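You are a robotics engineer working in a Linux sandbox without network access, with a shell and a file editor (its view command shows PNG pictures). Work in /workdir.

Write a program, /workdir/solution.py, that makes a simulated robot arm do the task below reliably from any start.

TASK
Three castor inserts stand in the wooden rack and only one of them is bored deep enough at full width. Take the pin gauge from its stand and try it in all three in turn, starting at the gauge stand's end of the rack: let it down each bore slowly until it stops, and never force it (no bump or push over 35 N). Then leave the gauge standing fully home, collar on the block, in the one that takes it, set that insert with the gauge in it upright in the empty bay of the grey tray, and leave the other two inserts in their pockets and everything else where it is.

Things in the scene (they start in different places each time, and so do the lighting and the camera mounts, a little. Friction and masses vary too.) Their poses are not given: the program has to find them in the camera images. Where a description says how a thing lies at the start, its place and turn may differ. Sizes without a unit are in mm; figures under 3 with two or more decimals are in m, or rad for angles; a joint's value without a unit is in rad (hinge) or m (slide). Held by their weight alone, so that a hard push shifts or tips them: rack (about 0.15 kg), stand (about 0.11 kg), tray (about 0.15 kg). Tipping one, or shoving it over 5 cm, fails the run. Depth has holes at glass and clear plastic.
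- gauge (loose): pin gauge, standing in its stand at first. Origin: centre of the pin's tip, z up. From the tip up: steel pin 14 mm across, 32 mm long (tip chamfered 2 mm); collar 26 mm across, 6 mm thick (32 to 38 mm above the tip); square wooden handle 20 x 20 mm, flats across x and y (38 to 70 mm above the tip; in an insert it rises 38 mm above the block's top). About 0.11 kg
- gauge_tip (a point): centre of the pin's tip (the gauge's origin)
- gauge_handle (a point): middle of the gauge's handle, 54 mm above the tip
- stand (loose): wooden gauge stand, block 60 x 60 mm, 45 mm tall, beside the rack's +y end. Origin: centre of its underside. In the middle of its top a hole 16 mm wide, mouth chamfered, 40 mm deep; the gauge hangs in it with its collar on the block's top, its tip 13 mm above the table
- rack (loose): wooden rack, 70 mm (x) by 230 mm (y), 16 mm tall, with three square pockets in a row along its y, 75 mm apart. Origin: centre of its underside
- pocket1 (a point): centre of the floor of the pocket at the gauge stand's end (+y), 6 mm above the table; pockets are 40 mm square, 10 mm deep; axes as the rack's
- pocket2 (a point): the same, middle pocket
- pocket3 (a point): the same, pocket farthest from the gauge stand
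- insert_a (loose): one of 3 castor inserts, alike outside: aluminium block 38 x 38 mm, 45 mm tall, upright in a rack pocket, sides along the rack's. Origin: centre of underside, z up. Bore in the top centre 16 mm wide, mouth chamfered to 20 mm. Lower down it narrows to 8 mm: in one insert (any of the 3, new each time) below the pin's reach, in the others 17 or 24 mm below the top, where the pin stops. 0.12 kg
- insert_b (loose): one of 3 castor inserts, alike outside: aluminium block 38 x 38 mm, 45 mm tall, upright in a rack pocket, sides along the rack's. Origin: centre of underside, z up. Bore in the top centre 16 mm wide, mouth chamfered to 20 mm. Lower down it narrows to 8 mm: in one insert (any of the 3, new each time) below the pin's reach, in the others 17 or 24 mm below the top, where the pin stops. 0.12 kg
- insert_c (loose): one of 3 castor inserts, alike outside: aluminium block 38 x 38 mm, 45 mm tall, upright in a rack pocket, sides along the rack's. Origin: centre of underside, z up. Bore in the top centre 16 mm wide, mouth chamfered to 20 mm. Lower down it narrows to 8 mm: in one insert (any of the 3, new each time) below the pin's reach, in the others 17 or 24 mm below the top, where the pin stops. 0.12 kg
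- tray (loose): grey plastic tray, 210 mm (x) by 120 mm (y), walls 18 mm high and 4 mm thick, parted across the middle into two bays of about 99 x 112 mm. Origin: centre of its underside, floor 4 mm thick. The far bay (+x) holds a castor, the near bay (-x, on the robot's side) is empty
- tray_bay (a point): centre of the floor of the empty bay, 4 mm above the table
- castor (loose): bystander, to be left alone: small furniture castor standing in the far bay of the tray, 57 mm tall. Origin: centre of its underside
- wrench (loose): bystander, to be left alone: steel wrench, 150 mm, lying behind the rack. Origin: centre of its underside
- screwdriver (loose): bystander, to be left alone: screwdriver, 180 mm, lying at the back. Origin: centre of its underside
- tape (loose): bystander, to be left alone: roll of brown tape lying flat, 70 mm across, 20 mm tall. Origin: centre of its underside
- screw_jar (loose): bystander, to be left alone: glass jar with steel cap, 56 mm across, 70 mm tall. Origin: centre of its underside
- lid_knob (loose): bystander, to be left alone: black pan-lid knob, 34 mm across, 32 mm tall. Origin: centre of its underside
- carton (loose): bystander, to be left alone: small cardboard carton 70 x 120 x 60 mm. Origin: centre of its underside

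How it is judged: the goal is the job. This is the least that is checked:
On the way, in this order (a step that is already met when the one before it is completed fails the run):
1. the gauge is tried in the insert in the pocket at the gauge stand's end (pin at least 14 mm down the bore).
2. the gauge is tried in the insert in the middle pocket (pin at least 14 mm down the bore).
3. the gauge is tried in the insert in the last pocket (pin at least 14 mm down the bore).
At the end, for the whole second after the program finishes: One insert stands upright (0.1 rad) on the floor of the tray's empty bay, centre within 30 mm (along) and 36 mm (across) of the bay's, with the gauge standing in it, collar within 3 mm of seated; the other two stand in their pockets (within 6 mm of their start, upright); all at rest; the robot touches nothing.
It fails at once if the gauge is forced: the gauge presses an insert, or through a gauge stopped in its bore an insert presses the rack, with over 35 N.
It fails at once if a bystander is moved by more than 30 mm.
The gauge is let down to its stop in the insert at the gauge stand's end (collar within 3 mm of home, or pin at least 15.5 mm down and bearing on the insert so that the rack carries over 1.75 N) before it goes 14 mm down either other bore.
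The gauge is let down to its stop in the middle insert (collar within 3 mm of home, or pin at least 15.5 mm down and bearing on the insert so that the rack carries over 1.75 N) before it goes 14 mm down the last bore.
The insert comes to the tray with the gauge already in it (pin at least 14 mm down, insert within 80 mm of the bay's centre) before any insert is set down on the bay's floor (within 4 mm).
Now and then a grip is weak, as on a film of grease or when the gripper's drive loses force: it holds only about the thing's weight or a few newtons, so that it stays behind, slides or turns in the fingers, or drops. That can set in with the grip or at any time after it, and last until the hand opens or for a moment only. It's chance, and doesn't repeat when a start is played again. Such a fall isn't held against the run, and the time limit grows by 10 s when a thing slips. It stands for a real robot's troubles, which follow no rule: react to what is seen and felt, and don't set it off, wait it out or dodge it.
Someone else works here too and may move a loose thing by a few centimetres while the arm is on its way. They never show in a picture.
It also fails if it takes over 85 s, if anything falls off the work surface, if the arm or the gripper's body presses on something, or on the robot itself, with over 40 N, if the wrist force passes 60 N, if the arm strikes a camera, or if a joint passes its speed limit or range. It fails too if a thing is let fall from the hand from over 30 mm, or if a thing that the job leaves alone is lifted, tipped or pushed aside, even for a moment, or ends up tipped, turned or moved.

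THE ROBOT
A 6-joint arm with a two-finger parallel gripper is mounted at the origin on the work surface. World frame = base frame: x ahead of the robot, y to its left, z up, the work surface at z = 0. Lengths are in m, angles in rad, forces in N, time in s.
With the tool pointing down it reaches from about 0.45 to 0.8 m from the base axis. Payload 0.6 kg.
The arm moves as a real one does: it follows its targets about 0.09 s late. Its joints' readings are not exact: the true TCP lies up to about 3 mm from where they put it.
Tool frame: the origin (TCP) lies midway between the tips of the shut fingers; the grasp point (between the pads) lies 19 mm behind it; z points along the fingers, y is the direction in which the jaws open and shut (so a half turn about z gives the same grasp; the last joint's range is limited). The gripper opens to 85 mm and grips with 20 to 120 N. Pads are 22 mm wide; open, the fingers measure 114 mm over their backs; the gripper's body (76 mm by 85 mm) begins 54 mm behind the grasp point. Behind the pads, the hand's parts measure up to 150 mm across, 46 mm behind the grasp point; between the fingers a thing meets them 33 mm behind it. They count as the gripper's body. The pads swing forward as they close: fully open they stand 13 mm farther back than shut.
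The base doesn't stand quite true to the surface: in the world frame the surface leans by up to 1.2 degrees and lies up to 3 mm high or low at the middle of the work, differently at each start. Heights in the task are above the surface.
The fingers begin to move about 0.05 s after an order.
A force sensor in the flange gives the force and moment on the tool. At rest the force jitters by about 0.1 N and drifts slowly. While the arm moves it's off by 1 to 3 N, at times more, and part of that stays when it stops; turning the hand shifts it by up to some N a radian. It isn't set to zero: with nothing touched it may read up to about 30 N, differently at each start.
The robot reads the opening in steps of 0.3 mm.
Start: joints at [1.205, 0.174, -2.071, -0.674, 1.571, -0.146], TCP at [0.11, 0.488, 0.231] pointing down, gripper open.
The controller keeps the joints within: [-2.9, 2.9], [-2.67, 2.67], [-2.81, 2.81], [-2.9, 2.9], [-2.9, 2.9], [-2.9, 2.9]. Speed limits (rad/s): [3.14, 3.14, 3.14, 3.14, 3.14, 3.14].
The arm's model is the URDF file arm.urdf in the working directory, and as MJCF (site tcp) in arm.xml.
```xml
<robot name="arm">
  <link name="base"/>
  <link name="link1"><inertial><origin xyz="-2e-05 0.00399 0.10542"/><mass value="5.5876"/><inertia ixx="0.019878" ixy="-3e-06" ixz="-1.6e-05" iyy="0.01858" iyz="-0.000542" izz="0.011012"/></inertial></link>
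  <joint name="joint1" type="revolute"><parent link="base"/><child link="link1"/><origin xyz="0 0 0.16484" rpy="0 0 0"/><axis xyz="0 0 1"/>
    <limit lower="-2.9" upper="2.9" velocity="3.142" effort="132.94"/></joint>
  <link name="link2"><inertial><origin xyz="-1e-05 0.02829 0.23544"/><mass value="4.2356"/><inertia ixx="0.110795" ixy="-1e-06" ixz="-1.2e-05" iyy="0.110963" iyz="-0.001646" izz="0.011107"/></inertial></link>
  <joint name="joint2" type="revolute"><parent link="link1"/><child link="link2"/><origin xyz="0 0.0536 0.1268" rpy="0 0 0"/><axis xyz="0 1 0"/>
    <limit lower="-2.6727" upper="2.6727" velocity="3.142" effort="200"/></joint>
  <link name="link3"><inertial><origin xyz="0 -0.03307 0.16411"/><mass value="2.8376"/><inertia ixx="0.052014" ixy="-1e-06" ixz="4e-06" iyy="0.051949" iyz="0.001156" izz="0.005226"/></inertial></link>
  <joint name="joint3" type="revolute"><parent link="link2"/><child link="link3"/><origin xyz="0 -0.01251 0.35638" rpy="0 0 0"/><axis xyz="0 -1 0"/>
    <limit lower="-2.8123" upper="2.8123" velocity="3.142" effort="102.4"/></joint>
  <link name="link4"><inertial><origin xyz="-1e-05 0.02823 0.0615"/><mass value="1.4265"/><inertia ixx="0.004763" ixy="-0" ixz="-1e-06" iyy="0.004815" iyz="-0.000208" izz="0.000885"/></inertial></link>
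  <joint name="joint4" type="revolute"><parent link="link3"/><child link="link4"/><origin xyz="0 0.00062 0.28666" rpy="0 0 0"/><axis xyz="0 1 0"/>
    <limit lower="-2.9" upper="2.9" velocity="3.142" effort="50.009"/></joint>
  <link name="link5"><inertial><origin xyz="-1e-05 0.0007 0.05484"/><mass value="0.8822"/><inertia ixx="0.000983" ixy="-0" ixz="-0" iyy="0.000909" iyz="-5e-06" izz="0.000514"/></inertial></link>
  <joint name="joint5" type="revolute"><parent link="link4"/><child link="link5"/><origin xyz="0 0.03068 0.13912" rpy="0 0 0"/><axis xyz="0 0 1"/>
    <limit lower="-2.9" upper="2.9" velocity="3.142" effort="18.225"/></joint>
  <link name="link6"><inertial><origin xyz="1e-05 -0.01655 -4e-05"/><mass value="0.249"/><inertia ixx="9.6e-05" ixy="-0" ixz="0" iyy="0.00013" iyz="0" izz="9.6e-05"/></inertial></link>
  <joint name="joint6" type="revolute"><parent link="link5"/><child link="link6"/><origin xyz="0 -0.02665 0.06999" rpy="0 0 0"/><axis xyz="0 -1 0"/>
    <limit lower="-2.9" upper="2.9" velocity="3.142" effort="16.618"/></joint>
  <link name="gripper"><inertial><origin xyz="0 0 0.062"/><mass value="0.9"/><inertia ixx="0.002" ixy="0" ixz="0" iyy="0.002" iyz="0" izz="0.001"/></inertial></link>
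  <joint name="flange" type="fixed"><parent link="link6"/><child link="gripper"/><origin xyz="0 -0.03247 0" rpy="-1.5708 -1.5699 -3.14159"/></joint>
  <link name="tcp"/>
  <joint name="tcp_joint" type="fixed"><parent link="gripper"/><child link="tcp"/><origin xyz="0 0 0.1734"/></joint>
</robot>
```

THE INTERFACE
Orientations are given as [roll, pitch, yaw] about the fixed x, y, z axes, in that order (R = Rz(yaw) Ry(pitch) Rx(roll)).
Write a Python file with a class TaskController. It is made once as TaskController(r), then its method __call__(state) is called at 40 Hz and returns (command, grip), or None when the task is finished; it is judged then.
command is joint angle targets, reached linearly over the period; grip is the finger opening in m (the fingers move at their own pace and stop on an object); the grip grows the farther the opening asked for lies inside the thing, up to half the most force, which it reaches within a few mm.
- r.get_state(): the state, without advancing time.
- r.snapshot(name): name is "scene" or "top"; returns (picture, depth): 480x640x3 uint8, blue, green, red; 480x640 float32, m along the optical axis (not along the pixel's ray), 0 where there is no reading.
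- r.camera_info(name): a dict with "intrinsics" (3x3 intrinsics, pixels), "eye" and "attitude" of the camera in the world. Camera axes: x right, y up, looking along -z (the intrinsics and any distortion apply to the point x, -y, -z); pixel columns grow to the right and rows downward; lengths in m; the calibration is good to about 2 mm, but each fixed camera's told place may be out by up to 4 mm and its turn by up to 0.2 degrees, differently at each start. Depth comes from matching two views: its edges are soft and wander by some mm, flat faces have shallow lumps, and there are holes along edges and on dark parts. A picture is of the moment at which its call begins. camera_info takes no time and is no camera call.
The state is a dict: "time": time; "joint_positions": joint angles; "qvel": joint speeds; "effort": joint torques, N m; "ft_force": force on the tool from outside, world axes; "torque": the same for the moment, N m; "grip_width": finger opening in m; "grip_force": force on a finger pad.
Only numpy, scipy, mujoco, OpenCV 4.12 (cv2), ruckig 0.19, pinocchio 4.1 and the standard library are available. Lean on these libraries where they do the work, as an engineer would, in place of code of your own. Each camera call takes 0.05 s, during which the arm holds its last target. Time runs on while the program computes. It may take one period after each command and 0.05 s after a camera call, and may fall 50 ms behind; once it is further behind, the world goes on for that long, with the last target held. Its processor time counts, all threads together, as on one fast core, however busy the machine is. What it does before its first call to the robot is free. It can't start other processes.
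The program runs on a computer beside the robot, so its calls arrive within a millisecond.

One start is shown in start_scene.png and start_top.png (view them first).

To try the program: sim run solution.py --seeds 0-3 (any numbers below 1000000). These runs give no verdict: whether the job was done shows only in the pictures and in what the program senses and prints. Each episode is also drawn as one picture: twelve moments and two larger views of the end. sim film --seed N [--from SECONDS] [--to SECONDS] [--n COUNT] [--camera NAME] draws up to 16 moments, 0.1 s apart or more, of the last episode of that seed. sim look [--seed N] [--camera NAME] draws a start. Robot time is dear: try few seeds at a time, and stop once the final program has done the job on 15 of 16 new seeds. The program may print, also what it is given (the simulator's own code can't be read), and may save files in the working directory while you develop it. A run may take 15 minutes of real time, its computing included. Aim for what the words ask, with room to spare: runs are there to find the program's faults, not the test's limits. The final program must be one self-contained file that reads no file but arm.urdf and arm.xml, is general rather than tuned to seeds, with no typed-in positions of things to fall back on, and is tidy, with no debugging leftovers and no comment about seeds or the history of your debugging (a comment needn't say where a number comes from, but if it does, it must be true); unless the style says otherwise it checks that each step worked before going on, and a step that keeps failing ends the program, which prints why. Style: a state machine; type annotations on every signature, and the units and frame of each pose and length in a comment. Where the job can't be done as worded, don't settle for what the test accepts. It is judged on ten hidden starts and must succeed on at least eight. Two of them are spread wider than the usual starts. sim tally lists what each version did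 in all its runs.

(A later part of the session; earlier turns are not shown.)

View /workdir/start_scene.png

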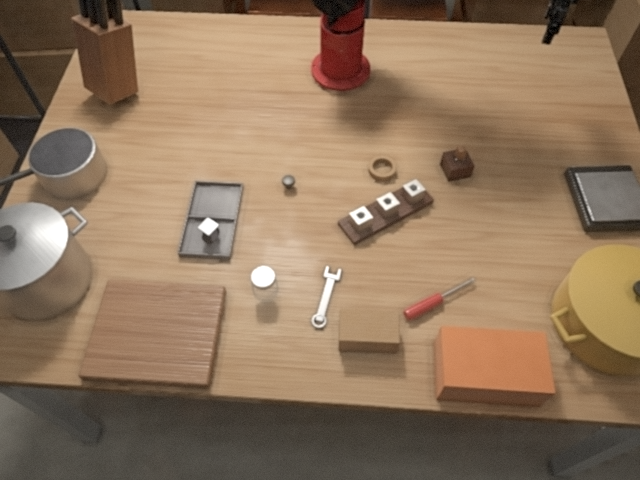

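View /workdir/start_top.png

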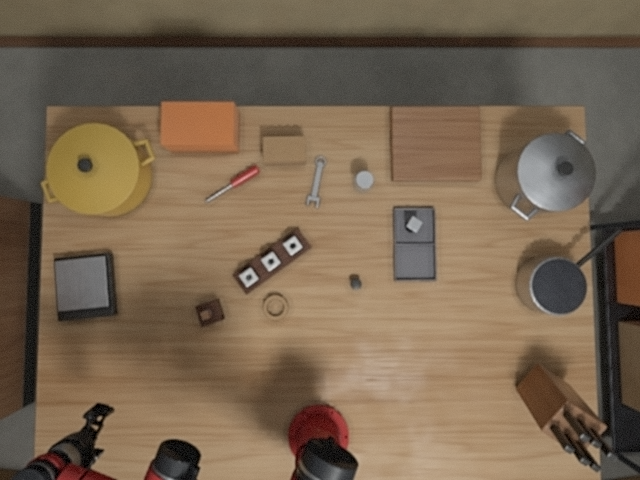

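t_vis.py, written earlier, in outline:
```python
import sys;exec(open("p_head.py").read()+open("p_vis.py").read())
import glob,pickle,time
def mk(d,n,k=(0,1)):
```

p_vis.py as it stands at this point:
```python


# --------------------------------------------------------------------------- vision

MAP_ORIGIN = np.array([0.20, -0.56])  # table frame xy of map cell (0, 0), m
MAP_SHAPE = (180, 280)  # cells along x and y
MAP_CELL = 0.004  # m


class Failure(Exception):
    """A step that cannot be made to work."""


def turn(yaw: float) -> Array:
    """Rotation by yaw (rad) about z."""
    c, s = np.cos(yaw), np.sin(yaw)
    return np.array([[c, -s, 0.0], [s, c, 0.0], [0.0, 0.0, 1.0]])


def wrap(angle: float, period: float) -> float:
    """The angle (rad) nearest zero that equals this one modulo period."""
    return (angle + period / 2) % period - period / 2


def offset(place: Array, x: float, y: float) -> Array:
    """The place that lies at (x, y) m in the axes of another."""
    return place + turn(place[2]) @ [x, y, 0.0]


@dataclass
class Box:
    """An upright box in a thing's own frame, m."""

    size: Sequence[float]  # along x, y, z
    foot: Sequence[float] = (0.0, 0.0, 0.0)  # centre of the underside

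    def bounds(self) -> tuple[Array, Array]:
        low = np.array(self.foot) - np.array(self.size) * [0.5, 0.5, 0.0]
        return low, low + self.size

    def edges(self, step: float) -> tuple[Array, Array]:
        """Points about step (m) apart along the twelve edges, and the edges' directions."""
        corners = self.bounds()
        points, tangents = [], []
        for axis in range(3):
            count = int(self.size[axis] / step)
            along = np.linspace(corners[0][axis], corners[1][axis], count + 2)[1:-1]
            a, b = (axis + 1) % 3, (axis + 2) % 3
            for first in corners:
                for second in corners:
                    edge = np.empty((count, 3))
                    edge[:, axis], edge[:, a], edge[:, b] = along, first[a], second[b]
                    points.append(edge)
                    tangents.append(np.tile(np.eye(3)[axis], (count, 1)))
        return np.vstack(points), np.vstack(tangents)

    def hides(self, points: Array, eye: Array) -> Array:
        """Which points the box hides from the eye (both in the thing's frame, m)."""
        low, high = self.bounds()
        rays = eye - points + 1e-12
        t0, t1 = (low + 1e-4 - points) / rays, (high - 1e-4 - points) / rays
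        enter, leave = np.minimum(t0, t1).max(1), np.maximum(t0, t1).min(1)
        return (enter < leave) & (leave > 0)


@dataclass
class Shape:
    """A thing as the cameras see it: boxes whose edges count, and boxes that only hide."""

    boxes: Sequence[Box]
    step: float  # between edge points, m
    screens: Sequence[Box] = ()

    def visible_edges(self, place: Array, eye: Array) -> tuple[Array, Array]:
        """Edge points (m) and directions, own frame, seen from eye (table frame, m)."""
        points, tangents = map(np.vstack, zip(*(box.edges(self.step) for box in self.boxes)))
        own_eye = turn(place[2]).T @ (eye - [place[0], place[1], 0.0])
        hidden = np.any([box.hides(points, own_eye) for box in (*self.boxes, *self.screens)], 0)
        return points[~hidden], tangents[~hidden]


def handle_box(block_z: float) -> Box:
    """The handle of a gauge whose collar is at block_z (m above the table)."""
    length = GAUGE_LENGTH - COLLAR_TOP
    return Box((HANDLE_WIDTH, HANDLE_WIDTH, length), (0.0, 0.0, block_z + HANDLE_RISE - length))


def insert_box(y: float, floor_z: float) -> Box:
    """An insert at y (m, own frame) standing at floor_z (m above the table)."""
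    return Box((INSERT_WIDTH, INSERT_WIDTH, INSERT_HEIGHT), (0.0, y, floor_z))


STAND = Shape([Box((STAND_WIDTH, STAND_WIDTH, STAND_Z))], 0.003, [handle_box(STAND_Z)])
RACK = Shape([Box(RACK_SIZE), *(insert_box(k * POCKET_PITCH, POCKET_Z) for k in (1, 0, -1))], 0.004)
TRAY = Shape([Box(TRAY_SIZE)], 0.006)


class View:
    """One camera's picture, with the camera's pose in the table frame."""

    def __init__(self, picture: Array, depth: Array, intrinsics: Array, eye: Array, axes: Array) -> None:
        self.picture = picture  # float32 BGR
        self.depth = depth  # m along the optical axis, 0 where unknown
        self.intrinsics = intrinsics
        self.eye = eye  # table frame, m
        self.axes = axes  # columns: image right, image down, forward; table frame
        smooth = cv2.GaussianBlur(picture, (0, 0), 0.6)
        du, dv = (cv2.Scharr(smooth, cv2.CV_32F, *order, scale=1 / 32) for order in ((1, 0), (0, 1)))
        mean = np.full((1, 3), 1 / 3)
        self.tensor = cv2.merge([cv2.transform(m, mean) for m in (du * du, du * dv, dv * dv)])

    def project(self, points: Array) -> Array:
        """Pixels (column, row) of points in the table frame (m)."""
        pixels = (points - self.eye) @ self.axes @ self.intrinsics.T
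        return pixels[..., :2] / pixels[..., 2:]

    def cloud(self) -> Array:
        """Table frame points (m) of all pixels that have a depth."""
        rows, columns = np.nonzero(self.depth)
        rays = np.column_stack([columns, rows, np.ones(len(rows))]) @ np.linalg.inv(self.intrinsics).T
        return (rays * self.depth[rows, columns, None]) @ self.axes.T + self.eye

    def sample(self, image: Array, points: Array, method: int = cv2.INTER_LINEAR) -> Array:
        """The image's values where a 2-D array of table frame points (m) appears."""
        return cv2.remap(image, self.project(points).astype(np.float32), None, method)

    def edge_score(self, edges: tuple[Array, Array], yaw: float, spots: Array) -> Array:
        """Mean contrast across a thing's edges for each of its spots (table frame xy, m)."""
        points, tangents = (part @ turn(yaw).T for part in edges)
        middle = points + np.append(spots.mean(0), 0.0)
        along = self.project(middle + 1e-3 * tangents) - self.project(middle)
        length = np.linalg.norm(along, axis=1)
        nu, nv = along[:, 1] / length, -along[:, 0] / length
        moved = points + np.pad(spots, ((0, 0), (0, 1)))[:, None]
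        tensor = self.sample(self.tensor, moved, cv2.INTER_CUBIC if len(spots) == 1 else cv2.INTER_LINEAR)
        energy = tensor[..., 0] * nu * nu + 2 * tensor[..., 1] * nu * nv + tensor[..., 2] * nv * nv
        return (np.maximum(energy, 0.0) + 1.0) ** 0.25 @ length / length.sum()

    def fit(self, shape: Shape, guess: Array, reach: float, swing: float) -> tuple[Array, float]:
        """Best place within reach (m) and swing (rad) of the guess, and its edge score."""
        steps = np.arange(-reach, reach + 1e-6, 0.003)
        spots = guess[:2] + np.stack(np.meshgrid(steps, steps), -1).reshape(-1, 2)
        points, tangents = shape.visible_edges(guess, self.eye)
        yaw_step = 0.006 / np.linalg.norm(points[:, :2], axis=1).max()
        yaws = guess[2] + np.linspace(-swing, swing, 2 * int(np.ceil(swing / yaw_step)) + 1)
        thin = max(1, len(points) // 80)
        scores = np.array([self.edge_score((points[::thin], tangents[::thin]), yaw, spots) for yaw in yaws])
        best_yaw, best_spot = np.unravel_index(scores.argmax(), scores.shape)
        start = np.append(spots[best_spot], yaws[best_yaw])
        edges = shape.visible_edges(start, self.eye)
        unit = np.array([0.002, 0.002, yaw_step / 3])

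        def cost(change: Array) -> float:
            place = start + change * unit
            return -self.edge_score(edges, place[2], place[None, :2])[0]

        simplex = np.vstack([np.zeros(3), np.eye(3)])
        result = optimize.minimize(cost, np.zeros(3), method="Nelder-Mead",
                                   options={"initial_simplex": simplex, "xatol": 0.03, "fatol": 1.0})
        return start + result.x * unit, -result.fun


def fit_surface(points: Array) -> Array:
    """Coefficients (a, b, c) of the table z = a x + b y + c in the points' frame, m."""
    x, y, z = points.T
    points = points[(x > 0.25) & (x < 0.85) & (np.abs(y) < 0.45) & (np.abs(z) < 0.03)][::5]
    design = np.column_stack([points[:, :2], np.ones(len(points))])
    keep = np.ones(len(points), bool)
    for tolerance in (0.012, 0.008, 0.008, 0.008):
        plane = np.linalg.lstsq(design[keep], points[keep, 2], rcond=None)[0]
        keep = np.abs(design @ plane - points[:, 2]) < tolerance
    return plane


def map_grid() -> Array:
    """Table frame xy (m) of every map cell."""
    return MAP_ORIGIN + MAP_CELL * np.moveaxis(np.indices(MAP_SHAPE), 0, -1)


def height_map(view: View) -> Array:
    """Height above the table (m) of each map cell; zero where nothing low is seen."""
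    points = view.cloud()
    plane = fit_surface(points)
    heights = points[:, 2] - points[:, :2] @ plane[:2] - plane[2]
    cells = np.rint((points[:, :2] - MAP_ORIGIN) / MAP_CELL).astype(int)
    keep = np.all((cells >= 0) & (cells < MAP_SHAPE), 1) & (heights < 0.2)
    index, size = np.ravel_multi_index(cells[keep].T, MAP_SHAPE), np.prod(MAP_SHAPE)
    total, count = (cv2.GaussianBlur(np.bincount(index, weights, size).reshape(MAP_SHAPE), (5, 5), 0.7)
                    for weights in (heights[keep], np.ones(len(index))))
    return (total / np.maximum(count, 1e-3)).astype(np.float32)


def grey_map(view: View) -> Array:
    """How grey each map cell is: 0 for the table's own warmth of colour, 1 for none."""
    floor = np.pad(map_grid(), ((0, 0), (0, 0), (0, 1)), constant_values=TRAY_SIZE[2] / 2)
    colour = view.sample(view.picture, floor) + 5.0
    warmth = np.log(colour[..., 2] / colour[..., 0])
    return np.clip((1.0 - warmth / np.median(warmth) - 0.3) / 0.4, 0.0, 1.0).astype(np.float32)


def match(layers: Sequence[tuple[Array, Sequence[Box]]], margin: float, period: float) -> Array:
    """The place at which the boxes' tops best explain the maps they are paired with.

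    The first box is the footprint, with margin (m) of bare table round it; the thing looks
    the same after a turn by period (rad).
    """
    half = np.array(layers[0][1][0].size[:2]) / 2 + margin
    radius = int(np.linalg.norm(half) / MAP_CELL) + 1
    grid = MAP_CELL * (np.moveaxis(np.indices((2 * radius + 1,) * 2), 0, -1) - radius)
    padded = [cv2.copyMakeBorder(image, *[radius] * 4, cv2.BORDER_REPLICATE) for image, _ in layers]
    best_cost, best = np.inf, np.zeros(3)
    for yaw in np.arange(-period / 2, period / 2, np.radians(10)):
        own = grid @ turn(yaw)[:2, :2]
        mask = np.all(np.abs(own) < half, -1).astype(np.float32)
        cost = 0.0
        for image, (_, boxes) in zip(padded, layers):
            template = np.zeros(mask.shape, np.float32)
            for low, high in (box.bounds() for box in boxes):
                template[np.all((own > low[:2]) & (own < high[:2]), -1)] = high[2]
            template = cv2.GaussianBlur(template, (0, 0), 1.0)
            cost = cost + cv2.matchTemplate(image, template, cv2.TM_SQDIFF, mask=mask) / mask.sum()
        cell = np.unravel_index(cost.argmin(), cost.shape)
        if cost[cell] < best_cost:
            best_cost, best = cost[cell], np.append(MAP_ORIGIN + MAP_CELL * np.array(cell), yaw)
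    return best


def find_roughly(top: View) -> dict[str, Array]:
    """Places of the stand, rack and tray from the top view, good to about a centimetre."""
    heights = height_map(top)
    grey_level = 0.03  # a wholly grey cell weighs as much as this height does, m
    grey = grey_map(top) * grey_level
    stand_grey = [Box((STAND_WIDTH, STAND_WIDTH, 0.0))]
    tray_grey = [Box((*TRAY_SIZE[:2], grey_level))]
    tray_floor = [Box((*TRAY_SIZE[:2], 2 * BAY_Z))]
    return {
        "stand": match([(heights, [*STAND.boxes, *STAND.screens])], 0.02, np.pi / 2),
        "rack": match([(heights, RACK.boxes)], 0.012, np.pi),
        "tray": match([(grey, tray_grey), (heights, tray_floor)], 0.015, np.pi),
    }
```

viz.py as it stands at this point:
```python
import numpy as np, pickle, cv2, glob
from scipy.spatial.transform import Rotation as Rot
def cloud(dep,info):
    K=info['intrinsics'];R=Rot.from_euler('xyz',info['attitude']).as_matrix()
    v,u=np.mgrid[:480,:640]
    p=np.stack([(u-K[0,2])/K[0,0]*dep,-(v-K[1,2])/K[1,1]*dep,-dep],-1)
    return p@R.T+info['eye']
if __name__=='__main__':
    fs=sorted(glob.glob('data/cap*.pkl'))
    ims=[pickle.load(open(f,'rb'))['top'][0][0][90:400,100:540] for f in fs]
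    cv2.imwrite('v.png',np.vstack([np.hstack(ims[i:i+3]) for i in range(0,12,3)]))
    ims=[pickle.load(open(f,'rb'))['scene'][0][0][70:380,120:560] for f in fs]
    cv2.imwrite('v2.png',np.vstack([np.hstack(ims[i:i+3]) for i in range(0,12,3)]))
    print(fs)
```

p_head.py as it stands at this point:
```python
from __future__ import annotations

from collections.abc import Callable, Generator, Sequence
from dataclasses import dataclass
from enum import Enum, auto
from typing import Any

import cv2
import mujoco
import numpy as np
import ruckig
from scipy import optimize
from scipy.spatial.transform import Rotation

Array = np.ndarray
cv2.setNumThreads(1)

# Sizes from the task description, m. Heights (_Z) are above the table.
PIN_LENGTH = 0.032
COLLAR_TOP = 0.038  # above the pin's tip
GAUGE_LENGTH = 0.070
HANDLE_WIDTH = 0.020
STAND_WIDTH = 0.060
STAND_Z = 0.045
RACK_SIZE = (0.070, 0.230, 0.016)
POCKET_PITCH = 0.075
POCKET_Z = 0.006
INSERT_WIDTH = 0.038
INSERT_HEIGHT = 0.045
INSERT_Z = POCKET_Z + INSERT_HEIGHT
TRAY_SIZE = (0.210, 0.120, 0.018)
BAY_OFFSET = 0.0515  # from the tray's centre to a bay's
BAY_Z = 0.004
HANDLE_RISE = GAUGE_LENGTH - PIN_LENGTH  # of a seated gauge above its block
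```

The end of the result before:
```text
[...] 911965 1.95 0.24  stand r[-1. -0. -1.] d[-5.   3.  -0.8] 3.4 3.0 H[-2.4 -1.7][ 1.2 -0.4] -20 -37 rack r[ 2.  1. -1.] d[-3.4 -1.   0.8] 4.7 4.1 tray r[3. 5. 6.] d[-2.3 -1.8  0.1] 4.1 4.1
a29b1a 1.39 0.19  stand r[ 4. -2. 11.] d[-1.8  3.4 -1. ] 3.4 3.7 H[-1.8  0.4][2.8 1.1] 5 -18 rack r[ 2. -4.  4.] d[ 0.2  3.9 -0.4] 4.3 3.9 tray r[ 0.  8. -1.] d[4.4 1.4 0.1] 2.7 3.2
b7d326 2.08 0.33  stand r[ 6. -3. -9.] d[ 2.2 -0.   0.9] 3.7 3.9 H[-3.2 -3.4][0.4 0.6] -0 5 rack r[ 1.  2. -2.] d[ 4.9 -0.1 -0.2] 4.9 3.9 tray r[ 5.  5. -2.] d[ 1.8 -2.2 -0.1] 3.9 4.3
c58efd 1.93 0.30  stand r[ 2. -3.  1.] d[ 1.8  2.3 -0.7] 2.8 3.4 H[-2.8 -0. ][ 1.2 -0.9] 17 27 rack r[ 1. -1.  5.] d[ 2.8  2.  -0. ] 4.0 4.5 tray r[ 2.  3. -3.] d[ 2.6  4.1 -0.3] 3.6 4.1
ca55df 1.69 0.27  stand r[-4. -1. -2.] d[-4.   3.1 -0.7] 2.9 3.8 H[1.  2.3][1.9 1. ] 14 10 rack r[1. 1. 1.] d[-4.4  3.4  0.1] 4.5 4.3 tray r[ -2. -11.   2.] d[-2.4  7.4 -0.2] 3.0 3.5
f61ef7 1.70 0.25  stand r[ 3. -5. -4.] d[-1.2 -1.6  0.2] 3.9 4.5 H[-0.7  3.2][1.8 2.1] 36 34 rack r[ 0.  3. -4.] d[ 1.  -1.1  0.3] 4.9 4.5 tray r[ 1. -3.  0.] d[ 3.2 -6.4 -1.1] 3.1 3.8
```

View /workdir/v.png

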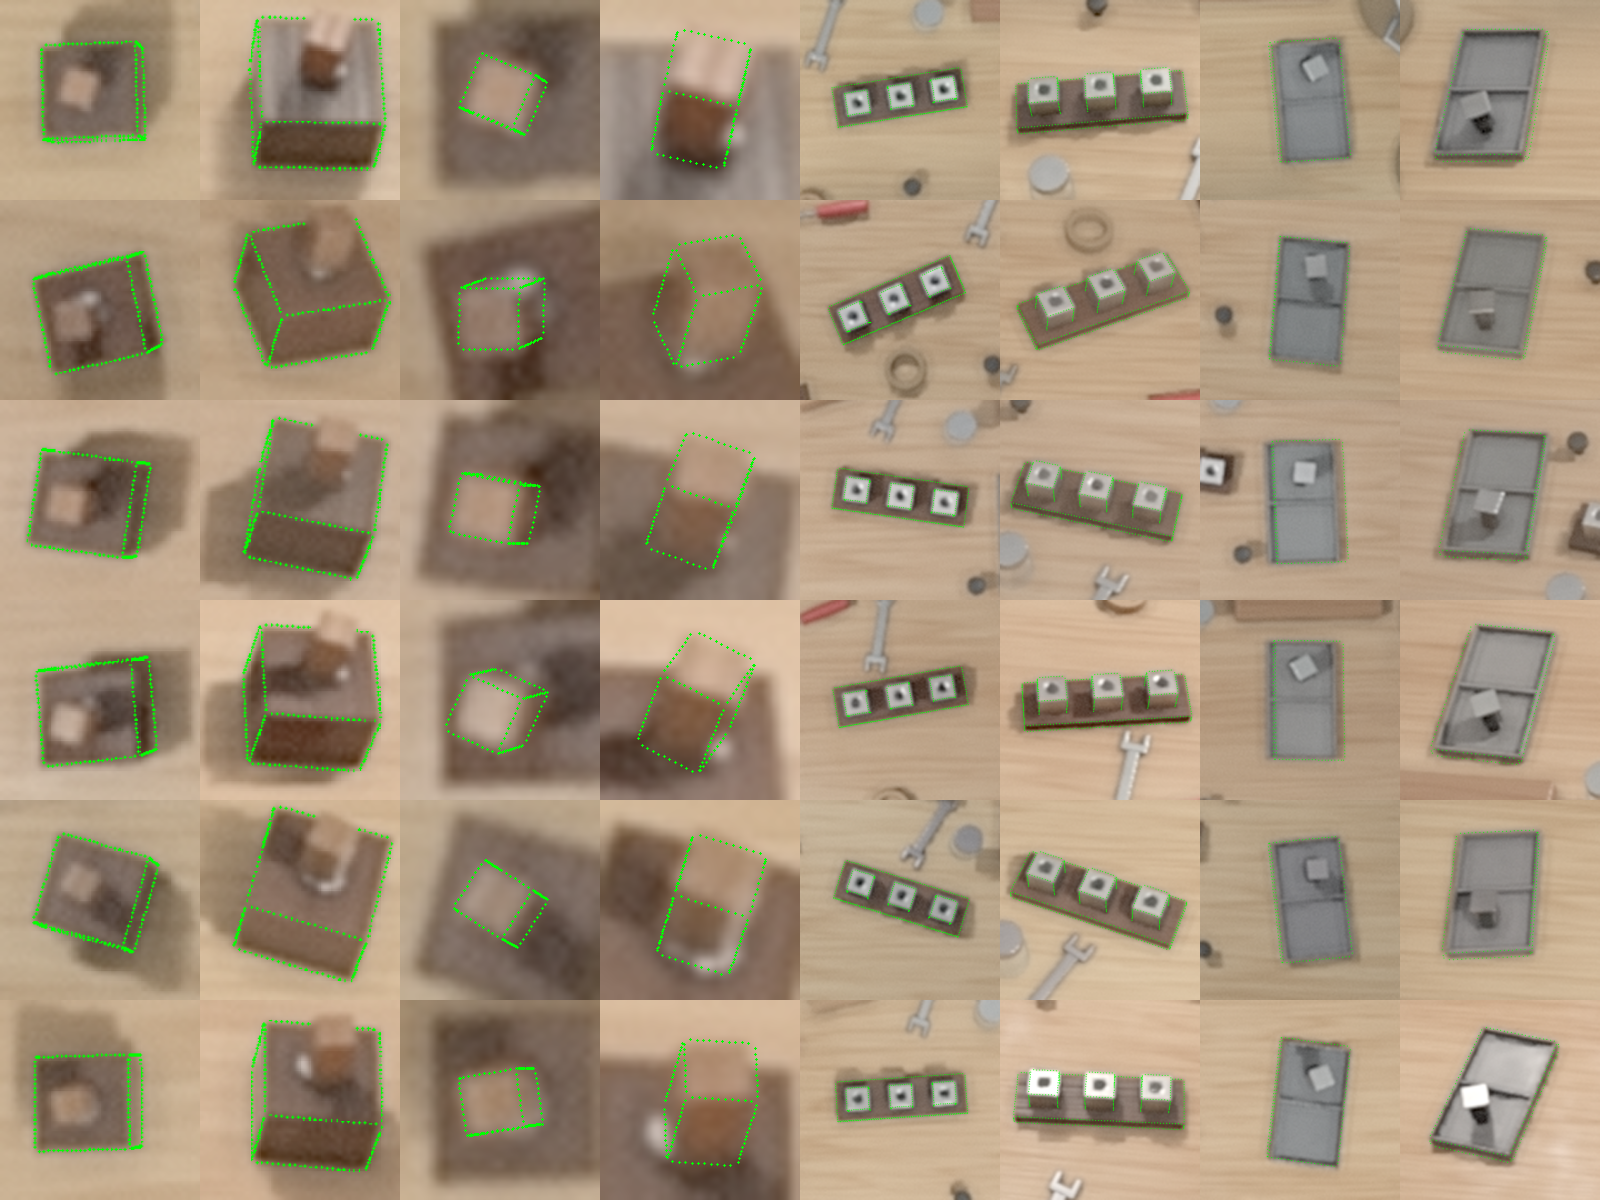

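```bash
cd /workdir; python - <<'E'
s=open('p_vis.py').read()
s=s.replace('''    def hides(self, points''','''    def faces(self, eye: Array) -> list[Array]:
        """Corners (m), in order round each face, of the faces turned to the eye (own frame, m)."""
        corners = np.array(self.bounds())
        quads = []
        for axis in range(3):
            a, b = (axis + 1) % 3, (axis + 2) % 3
            for side in (0, 1):
                if (eye[axis] - corners[side, axis]) * (side - 0.5) > 0:
                    quad = np.full((4, 3), corners[side, axis])
                    quad[:, a], quad[:, b] = corners[[0, 1, 1, 0], a], corners[[0, 0, 1, 1], b]
                    quads.append(quad if side else quad[::-1])
        return quads

    def hides(self, points''')
a=s.index('@dataclass\nclass Shape');b=s.index('def handle_box')
s=s[:a]+'''@dataclass
class Shape:
    """A thing as the cameras see it: boxes, each drawn over those before it."""

    boxes: Sequence[Box]
    step: float  # between edge points, m

    def visible_edges(self, place: Array, eye: Array) -> tuple[Array, Array]:
        """Edge points (m) and directions, own frame, seen from eye (table frame, m)."""
        points, tangents = map(np.vstack, zip(*(box.edges(self.step) for box in self.boxes)))
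        hidden = np.any([box.hides(points, to_own(place, eye)) for box in self.boxes], 0)
        return points[~hidden], tangents[~hidden]

    def faces(self, place: Array, eye: Array) -> list[Array]:
        """For each box, the corners (table frame, m) of its faces turned to the eye."""
        return [to_table(place, np.array(box.faces(to_own(place, eye)))) for box in self.boxes]


'''+s[b:]
s=s.replace('''@dataclass
class Box''','''def to_table(place: Array, points: Array) -> Array:
    """Points (m) from the frame of a thing at place into the table frame."""
    return points @ turn(place[2]).T + [place[0], place[1], 0.0]


def to_own(place: Array, points: Array) -> Array:
    """Points (m) from the table frame into the frame of a thing at place."""
    return (points - [place[0], place[1], 0.0]) @ turn(place[2])


@dataclass
class Box''')
s=s.replace('STAND_Z))], 0.003, [handle_box(STAND_Z)])','STAND_Z))], 0.003)')
s=s.replace('[*STAND.boxes, *STAND.screens]','[*STAND.boxes, handle_box(STAND_Z)]')
s=s.replace('    stand_grey = [Box((STAND_WIDTH, STAND_WIDTH, 0.0))]\n','')
s=s.replace('''def fit_surface''','''class Comparison:
    """Compares a drawing of some boxes with a picture, in small tiles along the boxes' edges.

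    Every face takes its own colour in every tile, so shadows and highlights matter little.
    """

    BLUR = 0.9  # of the cameras, pixels
    TILE = 6  # pixels

    def __init__(self, view: View, boxes: Sequence[Array], focus: Array) -> None:
        """boxes: as Shape.faces gives them; focus: points (table frame, m) to compare round."""
        self.view = view
        tiles = np.unique(np.vstack([(view.project(focus) + shift) // self.TILE
                                     for shift in ((-1, -1), (-1, 1), (1, -1), (1, 1))]).astype(int), axis=0)
        inside = np.indices((self.TILE, self.TILE)).reshape(2, -1).T
        pixels = np.clip(tiles[:, None] * self.TILE + inside, 0, np.array(view.depth.shape[::-1]) - 1)
        self.pixels = pixels.reshape(-1, 2).astype(np.float32)
        self.colours = view.picture[pixels[..., 1], pixels[..., 0]]
        self.weights = np.ones((len(tiles), 1, 1))

    def layers(self, boxes: Sequence[Array]) -> Array:
        """Each face's share of each pixel, the background first."""
        layers = np.ones((1, len(self.pixels)), np.float32)
        for faces in boxes:
            quads = self.view.project(faces).astype(np.float32)
            sides = np.roll(quads, -1, 1) - quads
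            normals = sides[..., ::-1] * np.float32([1, -1]) / np.linalg.norm(sides, axis=2, keepdims=True)
            inward = normals @ self.pixels.T - np.sum(normals * quads, 2, keepdims=True)
            soft = np.tanh(inward * (0.85 / self.BLUR)) / 2
            cover = np.maximum(soft[:, 0] + soft[:, 2], 0) * np.maximum(soft[:, 1] + soft[:, 3], 0)
            layers = np.vstack([layers * np.maximum(1 - cover.sum(0), 0), cover])
        return layers

    def residuals(self, boxes: Sequence[Array]) -> Array:
        """What the best colouring of the faces leaves unexplained, per tile."""
        shares = self.layers(boxes).T.reshape(len(self.colours), self.TILE ** 2, -1)
        gram, moment = shares.mT @ shares, shares.mT @ self.colours
        identity = np.eye(gram.shape[-1])
        overall = np.linalg.solve(np.sum(gram * self.weights, 0) + 1e-3 * identity, np.sum(moment * self.weights, 0))
        pull = 0.7  # of a face's overall colour on its colour in a tile
        local = np.linalg.solve(gram + pull * identity, moment + pull * overall)
        return np.concatenate([shares @ local - self.colours, np.sqrt(pull) * (local - overall)], 1)

    def settle(self, draw: Callable[[Array], Sequence[Array]], start: Array, unit: Array) -> tuple[Array, float]:
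        """Parameters of draw that fit best near start (unit: about a pixel's worth), and the misfit."""
        value = start.astype(float)
        for _ in range(6):
            base = self.residuals(draw(value))
            self.weights = 1 / (1 + np.mean(base ** 2, (1, 2), keepdims=True) / 30)
            root = np.sqrt(self.weights)
            slopes = [((self.residuals(draw(value + step / 10)) - base) * root).ravel() * 10 for step in np.diag(unit)]
            change = np.linalg.lstsq(np.column_stack(slopes), -(base * root).ravel(), rcond=None)[0]
            value += np.clip(change, -1, 1) * unit
            if np.abs(change).max() < 0.03:
                break
        return value, float(np.mean(base ** 2))


def refine(view: View, shape: Shape, place: Array) -> Array:
    """The place of a thing to a fraction of a pixel, from one good to about a pixel."""
    points = shape.visible_edges(place, view.eye)[0]
    unit = np.array([0.002, 0.002, 0.002 / np.linalg.norm(points[:, :2], axis=1).max()])
    comparison = Comparison(view, shape.faces(place, view.eye), to_table(place, points))
    return comparison.settle(lambda trial: shape.faces(trial, view.eye), place, unit)[0]


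def fit_surface''')
open('p_vis.py','w').write(s)
E
cat > t2.py <<'E'
from t_vis import *
import t_vis
def load(f):
    d=pickle.load(open(f,'rb'))
    vs=[mk(d,'top'),mk(d,'scene')]
    pl=np.mean([fit_surface(v.cloud()) for v in vs],0); z0=pl[2]+.58*pl[0]; pl[2]-=z0*.7
    n=np.array([-pl[0],-pl[1],1]);R=Rotation.align_vectors([n/np.linalg.norm(n)],[[0,0,1]])[0].as_matrix()
    for v in vs: v.eye=R.T@(v.eye-[0,0,pl[2]]);v.axes=R.T@v.axes
    return vs
H=Shape([handle_box(STAND_Z)],.003)
if __name__=='__main__':
  np.set_printoptions(suppress=True,linewidth=200)
  rows=[];D=[]
  for f in sorted(glob.glob('data/cap*.pkl')):
    vs=load(f);t=time.process_time();r=find_roughly(vs[0]);t1=time.process_time();o=[];row=[];s=''
    for v in vs:
        a,_=v.fit(STAND,r['stand'],.021,.2);b,_=v.fit(RACK,r['rack'],.021,.1);b0=b
        b=refine(v,RACK,b)
        dr=lambda p:STAND.faces(p[:3],v.eye)+H.faces(p[[0,1,3]],v.eye)
        C=Comparison(v,None,to_table(a,np.vstack([STAND.visible_edges(a,v.eye)[0],H.visible_edges(a,v.eye)[0]])))
        ys=np.radians(np.arange(-45,45,7.5));y=ys[np.argmin([np.sum(C.residuals(dr(np.append(a,y)))**2) for y in ys])]
        p,m=C.settle(dr,np.append(a,y),np.array([.002,.002,.05,.2]))
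        o.append((p,b));s+=f' dS{((p[:2]-a[:2])*1e3).round(1)} dR{((b-b0)[:2]*1e3).round(1)} hy {p[3]*57:.0f} m{m:.0f}'
        row+=[draw(v,STAND,p[:3],w=22),draw(v,H,p[[0,1,3]],S=8,w=12)]
    d=((o[1][0][:2]-o[0][0][:2])-(o[1][1][:2]-o[0][1][:2]))*1e3;D.append(d)
    print(f[9:15],f'{t1-t:.2f} {time.process_time()-t1:.2f}',s,'rel',d.round(1),round((o[1][1][2]-o[0][1][2])*57,2));rows.append(np.hstack(row))
  print(np.mean(D,0),np.std(D,0))
  cv2.imwrite('v.png',np.vstack([np.hstack(rows[i:i+2]) for i in range(0,12,2)]))
E
export OMP_NUM_THREADS=1 OPENBLAS_NUM_THREADS=1; python t2.py; python -m cProfile -s tottime t2.py | sed -n 14,32p
```

View /workdir/v.png

```text
       92    0.041    0.000    0.075    0.001 <string>:242(layers)
      910    0.040    0.000    0.040    0.000 <string>:171(project)
      217    0.038    0.000    0.140    0.001 <string>:186(edge_score)
        3    0.033    0.011    1.563    0.521 <string>:326(match)
       92    0.022    0.000    0.121    0.001 <string>:255(residuals)
        3    0.021    0.007    0.026    0.009 <string>:288(fit_surface)
      494    0.018    0.000    0.097    0.000 <frozen importlib._bootstrap_external>:779(_compile_bytecode)
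       67    0.017    0.000    0.017    0.000 {GaussianBlur}
      979    0.017    0.000    0.017    0.000 {method 'read' of '_io.BufferedReader' objects}
      218    0.014    0.000    0.014    0.000 {remap}
      184    0.013    0.000    0.019    0.000 _linalg.py:382(solve)
  735/697    0.013    0.000    0.050    0.000 {built-in method builtins.__build_class__}
     2685    0.013    0.000    0.013    0.000 {built-in method posix.stat}
    519/1    0.013    0.000    3.018    3.018 {built-in method builtins.exec}
      980    0.012    0.000    0.012    0.000 {built-in method _io.open_code}
        1    0.012    0.012    0.012    0.012 {built-in method _pickle.load}
  697/112    0.012    0.000    0.031    0.000 _parser.py:511(_parse)
      248    0.011    0.000    0.018    0.000 <string>:101(faces)
      241    0.011    0.000    0.011    0.000 {built-in method builtins.eval}
Traceback (most recent call last):
  File "/workdir/t2.py", line 22, in <module>
    p,m=C.settle(dr,np.append(a,y),np.array([.002,.002,.05,.2]))
        ~~~~~~~~^^^^^^^^^^^^^^^^^^^^^^^^^^^^^^^^^^^^^^^^^^^^^^^^
  File "<string>", line 272, in settle
ValueError: operands could not be broadcast together with shapes (39,42,3) (39,43,3) 
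Traceback (most recent call last):
  File "t2.py", line 22, in <module>
    p,m=C.settle(dr,np.append(a,y),np.array([.002,.002,.05,.2]))
        ~~~~~~~~^^^^^^^^^^^^^^^^^^^^^^^^^^^^^^^^^^^^^^^^^^^^^^^^
  File "<string>", line 272, in settle
ValueError: operands could not be broadcast together with shapes (39,42,3) (39,43,3)
```

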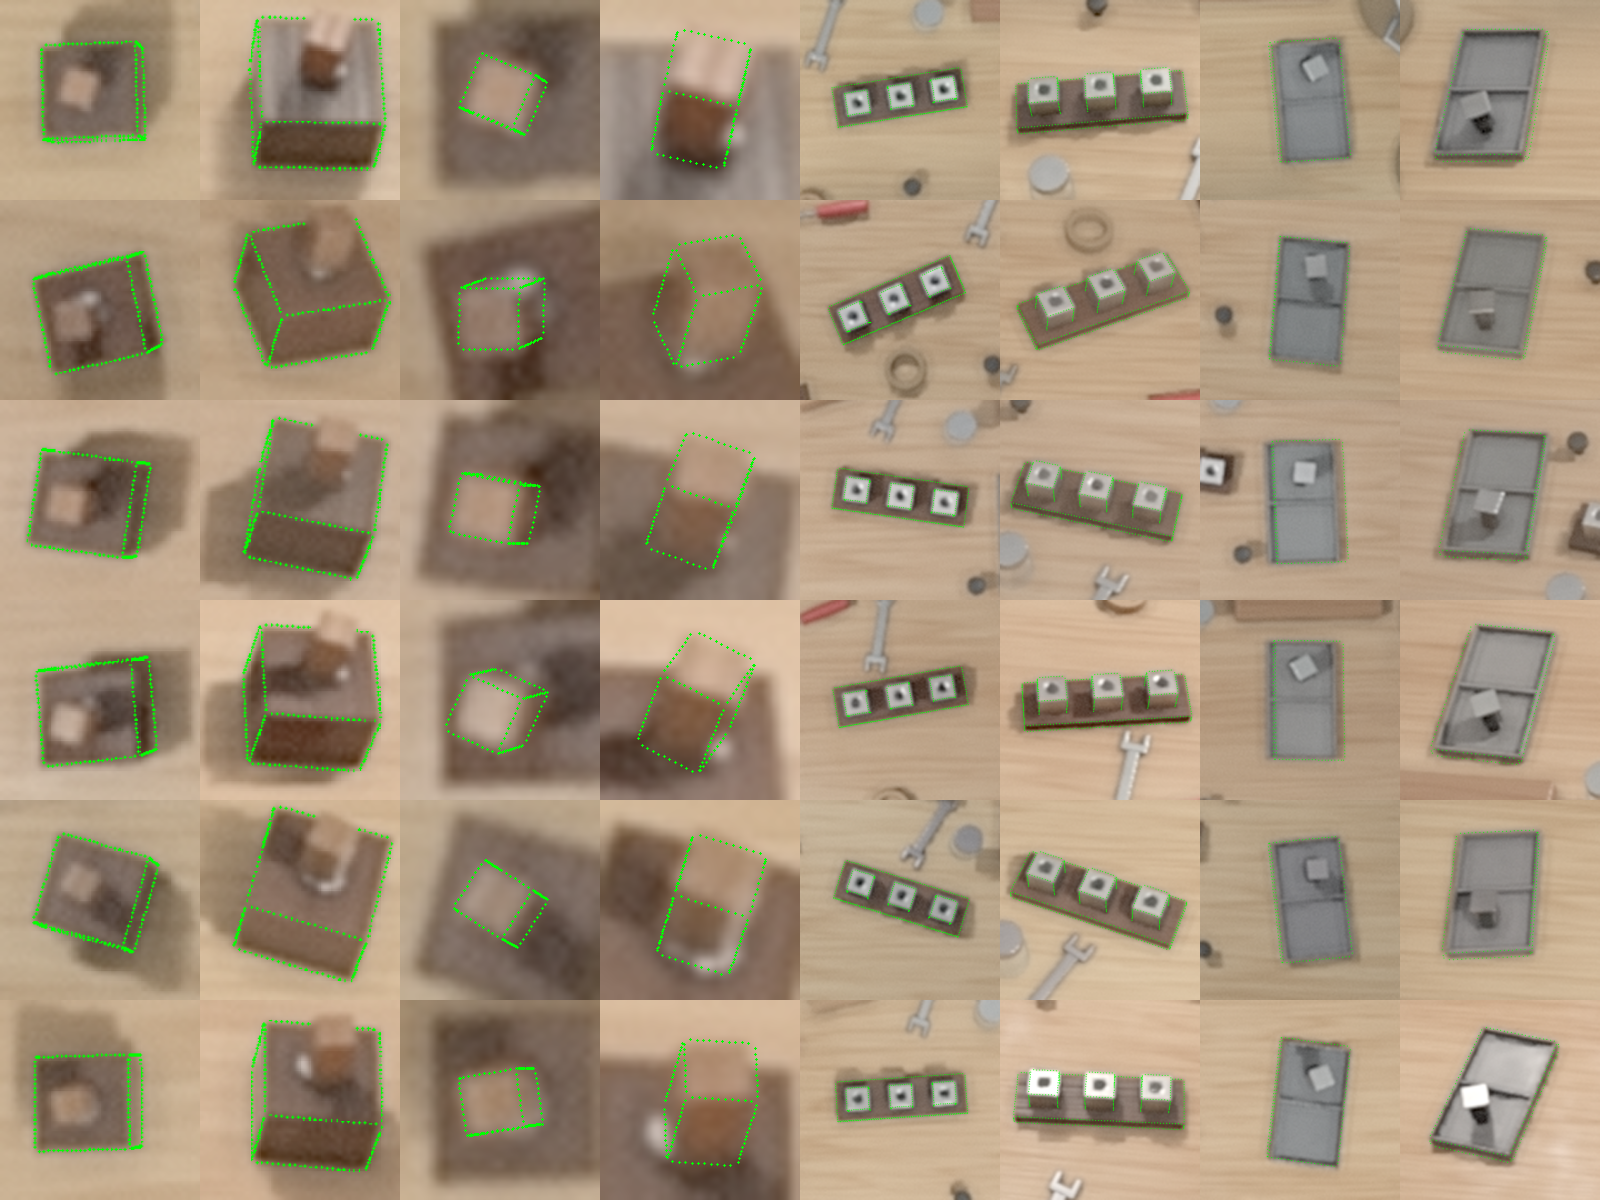

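```bash
cd /workdir; python - <<'E'
s=open('p_vis.py').read()
s=s.replace('''            for side in (0, 1):
                if (eye[axis] - corners[side, axis]) * (side - 0.5) > 0:
                    quad = np.full((4, 3), corners[side, axis])
                    quad[:, a], quad[:, b] = corners[[0, 1, 1, 0], a], corners[[0, 0, 1, 1], b]
                    quads.append(quad if side else quad[::-1])
''','''            side = int(eye[axis] > corners[:, axis].mean())
            quad = np.full((4, 3), corners[side, axis])
            quad[:, a], quad[:, b] = corners[[0, 1, 1, 0], a], corners[[0, 0, 1, 1], b]
            quads.append(quad if side else quad[::-1])
''').replace("of the faces turned to the eye (own","of the three faces nearest the eye (own")
a=s.index('    padded = [');b=s.index('        cell = np.unravel_index(cost')
s=s[:a]+'''    size = [fft.next_fast_len(n + 2 * radius, real=True) for n in MAP_SHAPE]
    padded = [np.pad(image, radius, "edge") for image, _ in layers]
    spectra = [fft.rfft2(image, size) for image in padded]
    squares = fft.rfft2(sum(image ** 2 for image in padded), size)
    best_cost, best = np.inf, np.zeros(3)
    for yaw in np.arange(-period / 2, period / 2, np.radians(10)):
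        own = grid @ turn(yaw)[:2, :2]
        mask = np.all(np.abs(own) < half, -1).astype(np.float32)
        spectrum, constant = squares * fft.rfft2(mask, size).conj(), 0.0
        for image, (_, boxes) in zip(spectra, layers):
            template = np.zeros(mask.shape, np.float32)
            for low, high in (box.bounds() for box in boxes):
                template[np.all((own > low[:2]) & (own < high[:2]), -1)] = high[2]
            template = cv2.GaussianBlur(template, (0, 0), 1.0) * mask
            spectrum -= 2 * image * fft.rfft2(template, size).conj()
            constant += np.sum(template ** 2)
        cost = (fft.irfft2(spectrum, size)[:MAP_SHAPE[0], :MAP_SHAPE[1]] + constant) / mask.sum()
'''+s[b:]
open('p_vis.py','w').write(s)
E
sed -i 's/from scipy import optimize/from scipy import fft, optimize/' p_head.py
export OMP_NUM_THREADS=1 OPENBLAS_NUM_THREADS=1; python t2.py
```

View /workdir/v.png

```text
07f65d 0.20 0.27  dS[-1.1  0.9] dR[ 0.5 -0.7] hy -14 m45 dS[ 0.7 -0.8] dR[ 0.3 -0.2] hy -12 m74 rel [ 0.7 -1.6] 0.14
353e0f 0.25 0.34  dS[ 0.4 -0.2] dR[0.8 0.9] hy 3 m36 dS[-0.8 -0.2] dR[-0.1  0.5] hy 10 m17 rel [-1.  2.] -0.0
4189ce 0.16 0.19  dS[-0.2  0.2] dR[ 0.8 -0.1] hy -7 m49 dS[ 0.3 -0.3] dR[ 0.3 -0.1] hy -15 m49 rel [-0.9  1.2] -0.07
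4c0b80 0.19 0.29  dS[-2.3 -0.1] dR[0.1 0.7] hy -11 m151 dS[ 1. -1.] dR[ 0.3 -0.1] hy -24 m109 rel [-0.9 -0.2] 0.07
76fa3b 0.26 0.28  dS[-0.1  0.5] dR[ 0.4 -0.3] hy -22 m63 dS[ 0.4 -0.4] dR[0.3 0.1] hy -29 m42 rel [-0.7 -1.6] 0.04
7e8d8c 0.21 0.32  dS[0.  0.2] dR[0.6 0.4] hy 22 m36 dS[ 1.7 -0.4] dR[0.4 0. ] hy 8 m44 rel [ 0.5 -0. ] -0.32
911965 0.19 0.32  dS[-0.9  0. ] dR[-0.8 -1.7] hy -28 m29 dS[ 0.2 -0.6] dR[1.9 1.4] hy -28 m42 rel [-3.1  0.4] 0.51
a29b1a 0.27 0.24  dS[-0.9 -0.1] dR[-0.7  0.8] hy -8 m32 dS[ 0.8 -0. ] dR[-0.1  0. ] hy -8 m80 rel [-1.1  0.2] -0.37
b7d326 0.19 0.29  dS[-2.1 -0.5] dR[-0.1 -0. ] hy 1 m50 dS[0.5 0.2] dR[0.5 0.4] hy 1 m48 rel [-0.5  0.4] -0.01
c58efd 0.19 0.27  dS[-0.1  0. ] dR[0.7 0.2] hy 1 m17 dS[0.6 0.2] dR[ 0.2 -0.5] hy 28 m19 rel [0.1 1.1] 0.18
ca55df 0.20 0.26  dS[-0.3  0.4] dR[ 0.1 -0.5] hy 15 m46 dS[0.1 0.1] dR[0.  0.1] hy 22 m77 rel [ 0.5 -1.2] -0.04
f61ef7 0.20 0.22  dS[-0.5  0.5] dR[ 0.3 -0. ] hy 38 m56 dS[ 0.3 -0.4] dR[ 0.3 -0.1] hy 43 m85 rel [-1.6 -1.3] 0.38
[-0.65371886 -0.06215248] [1.01576081 1.14590974]
```

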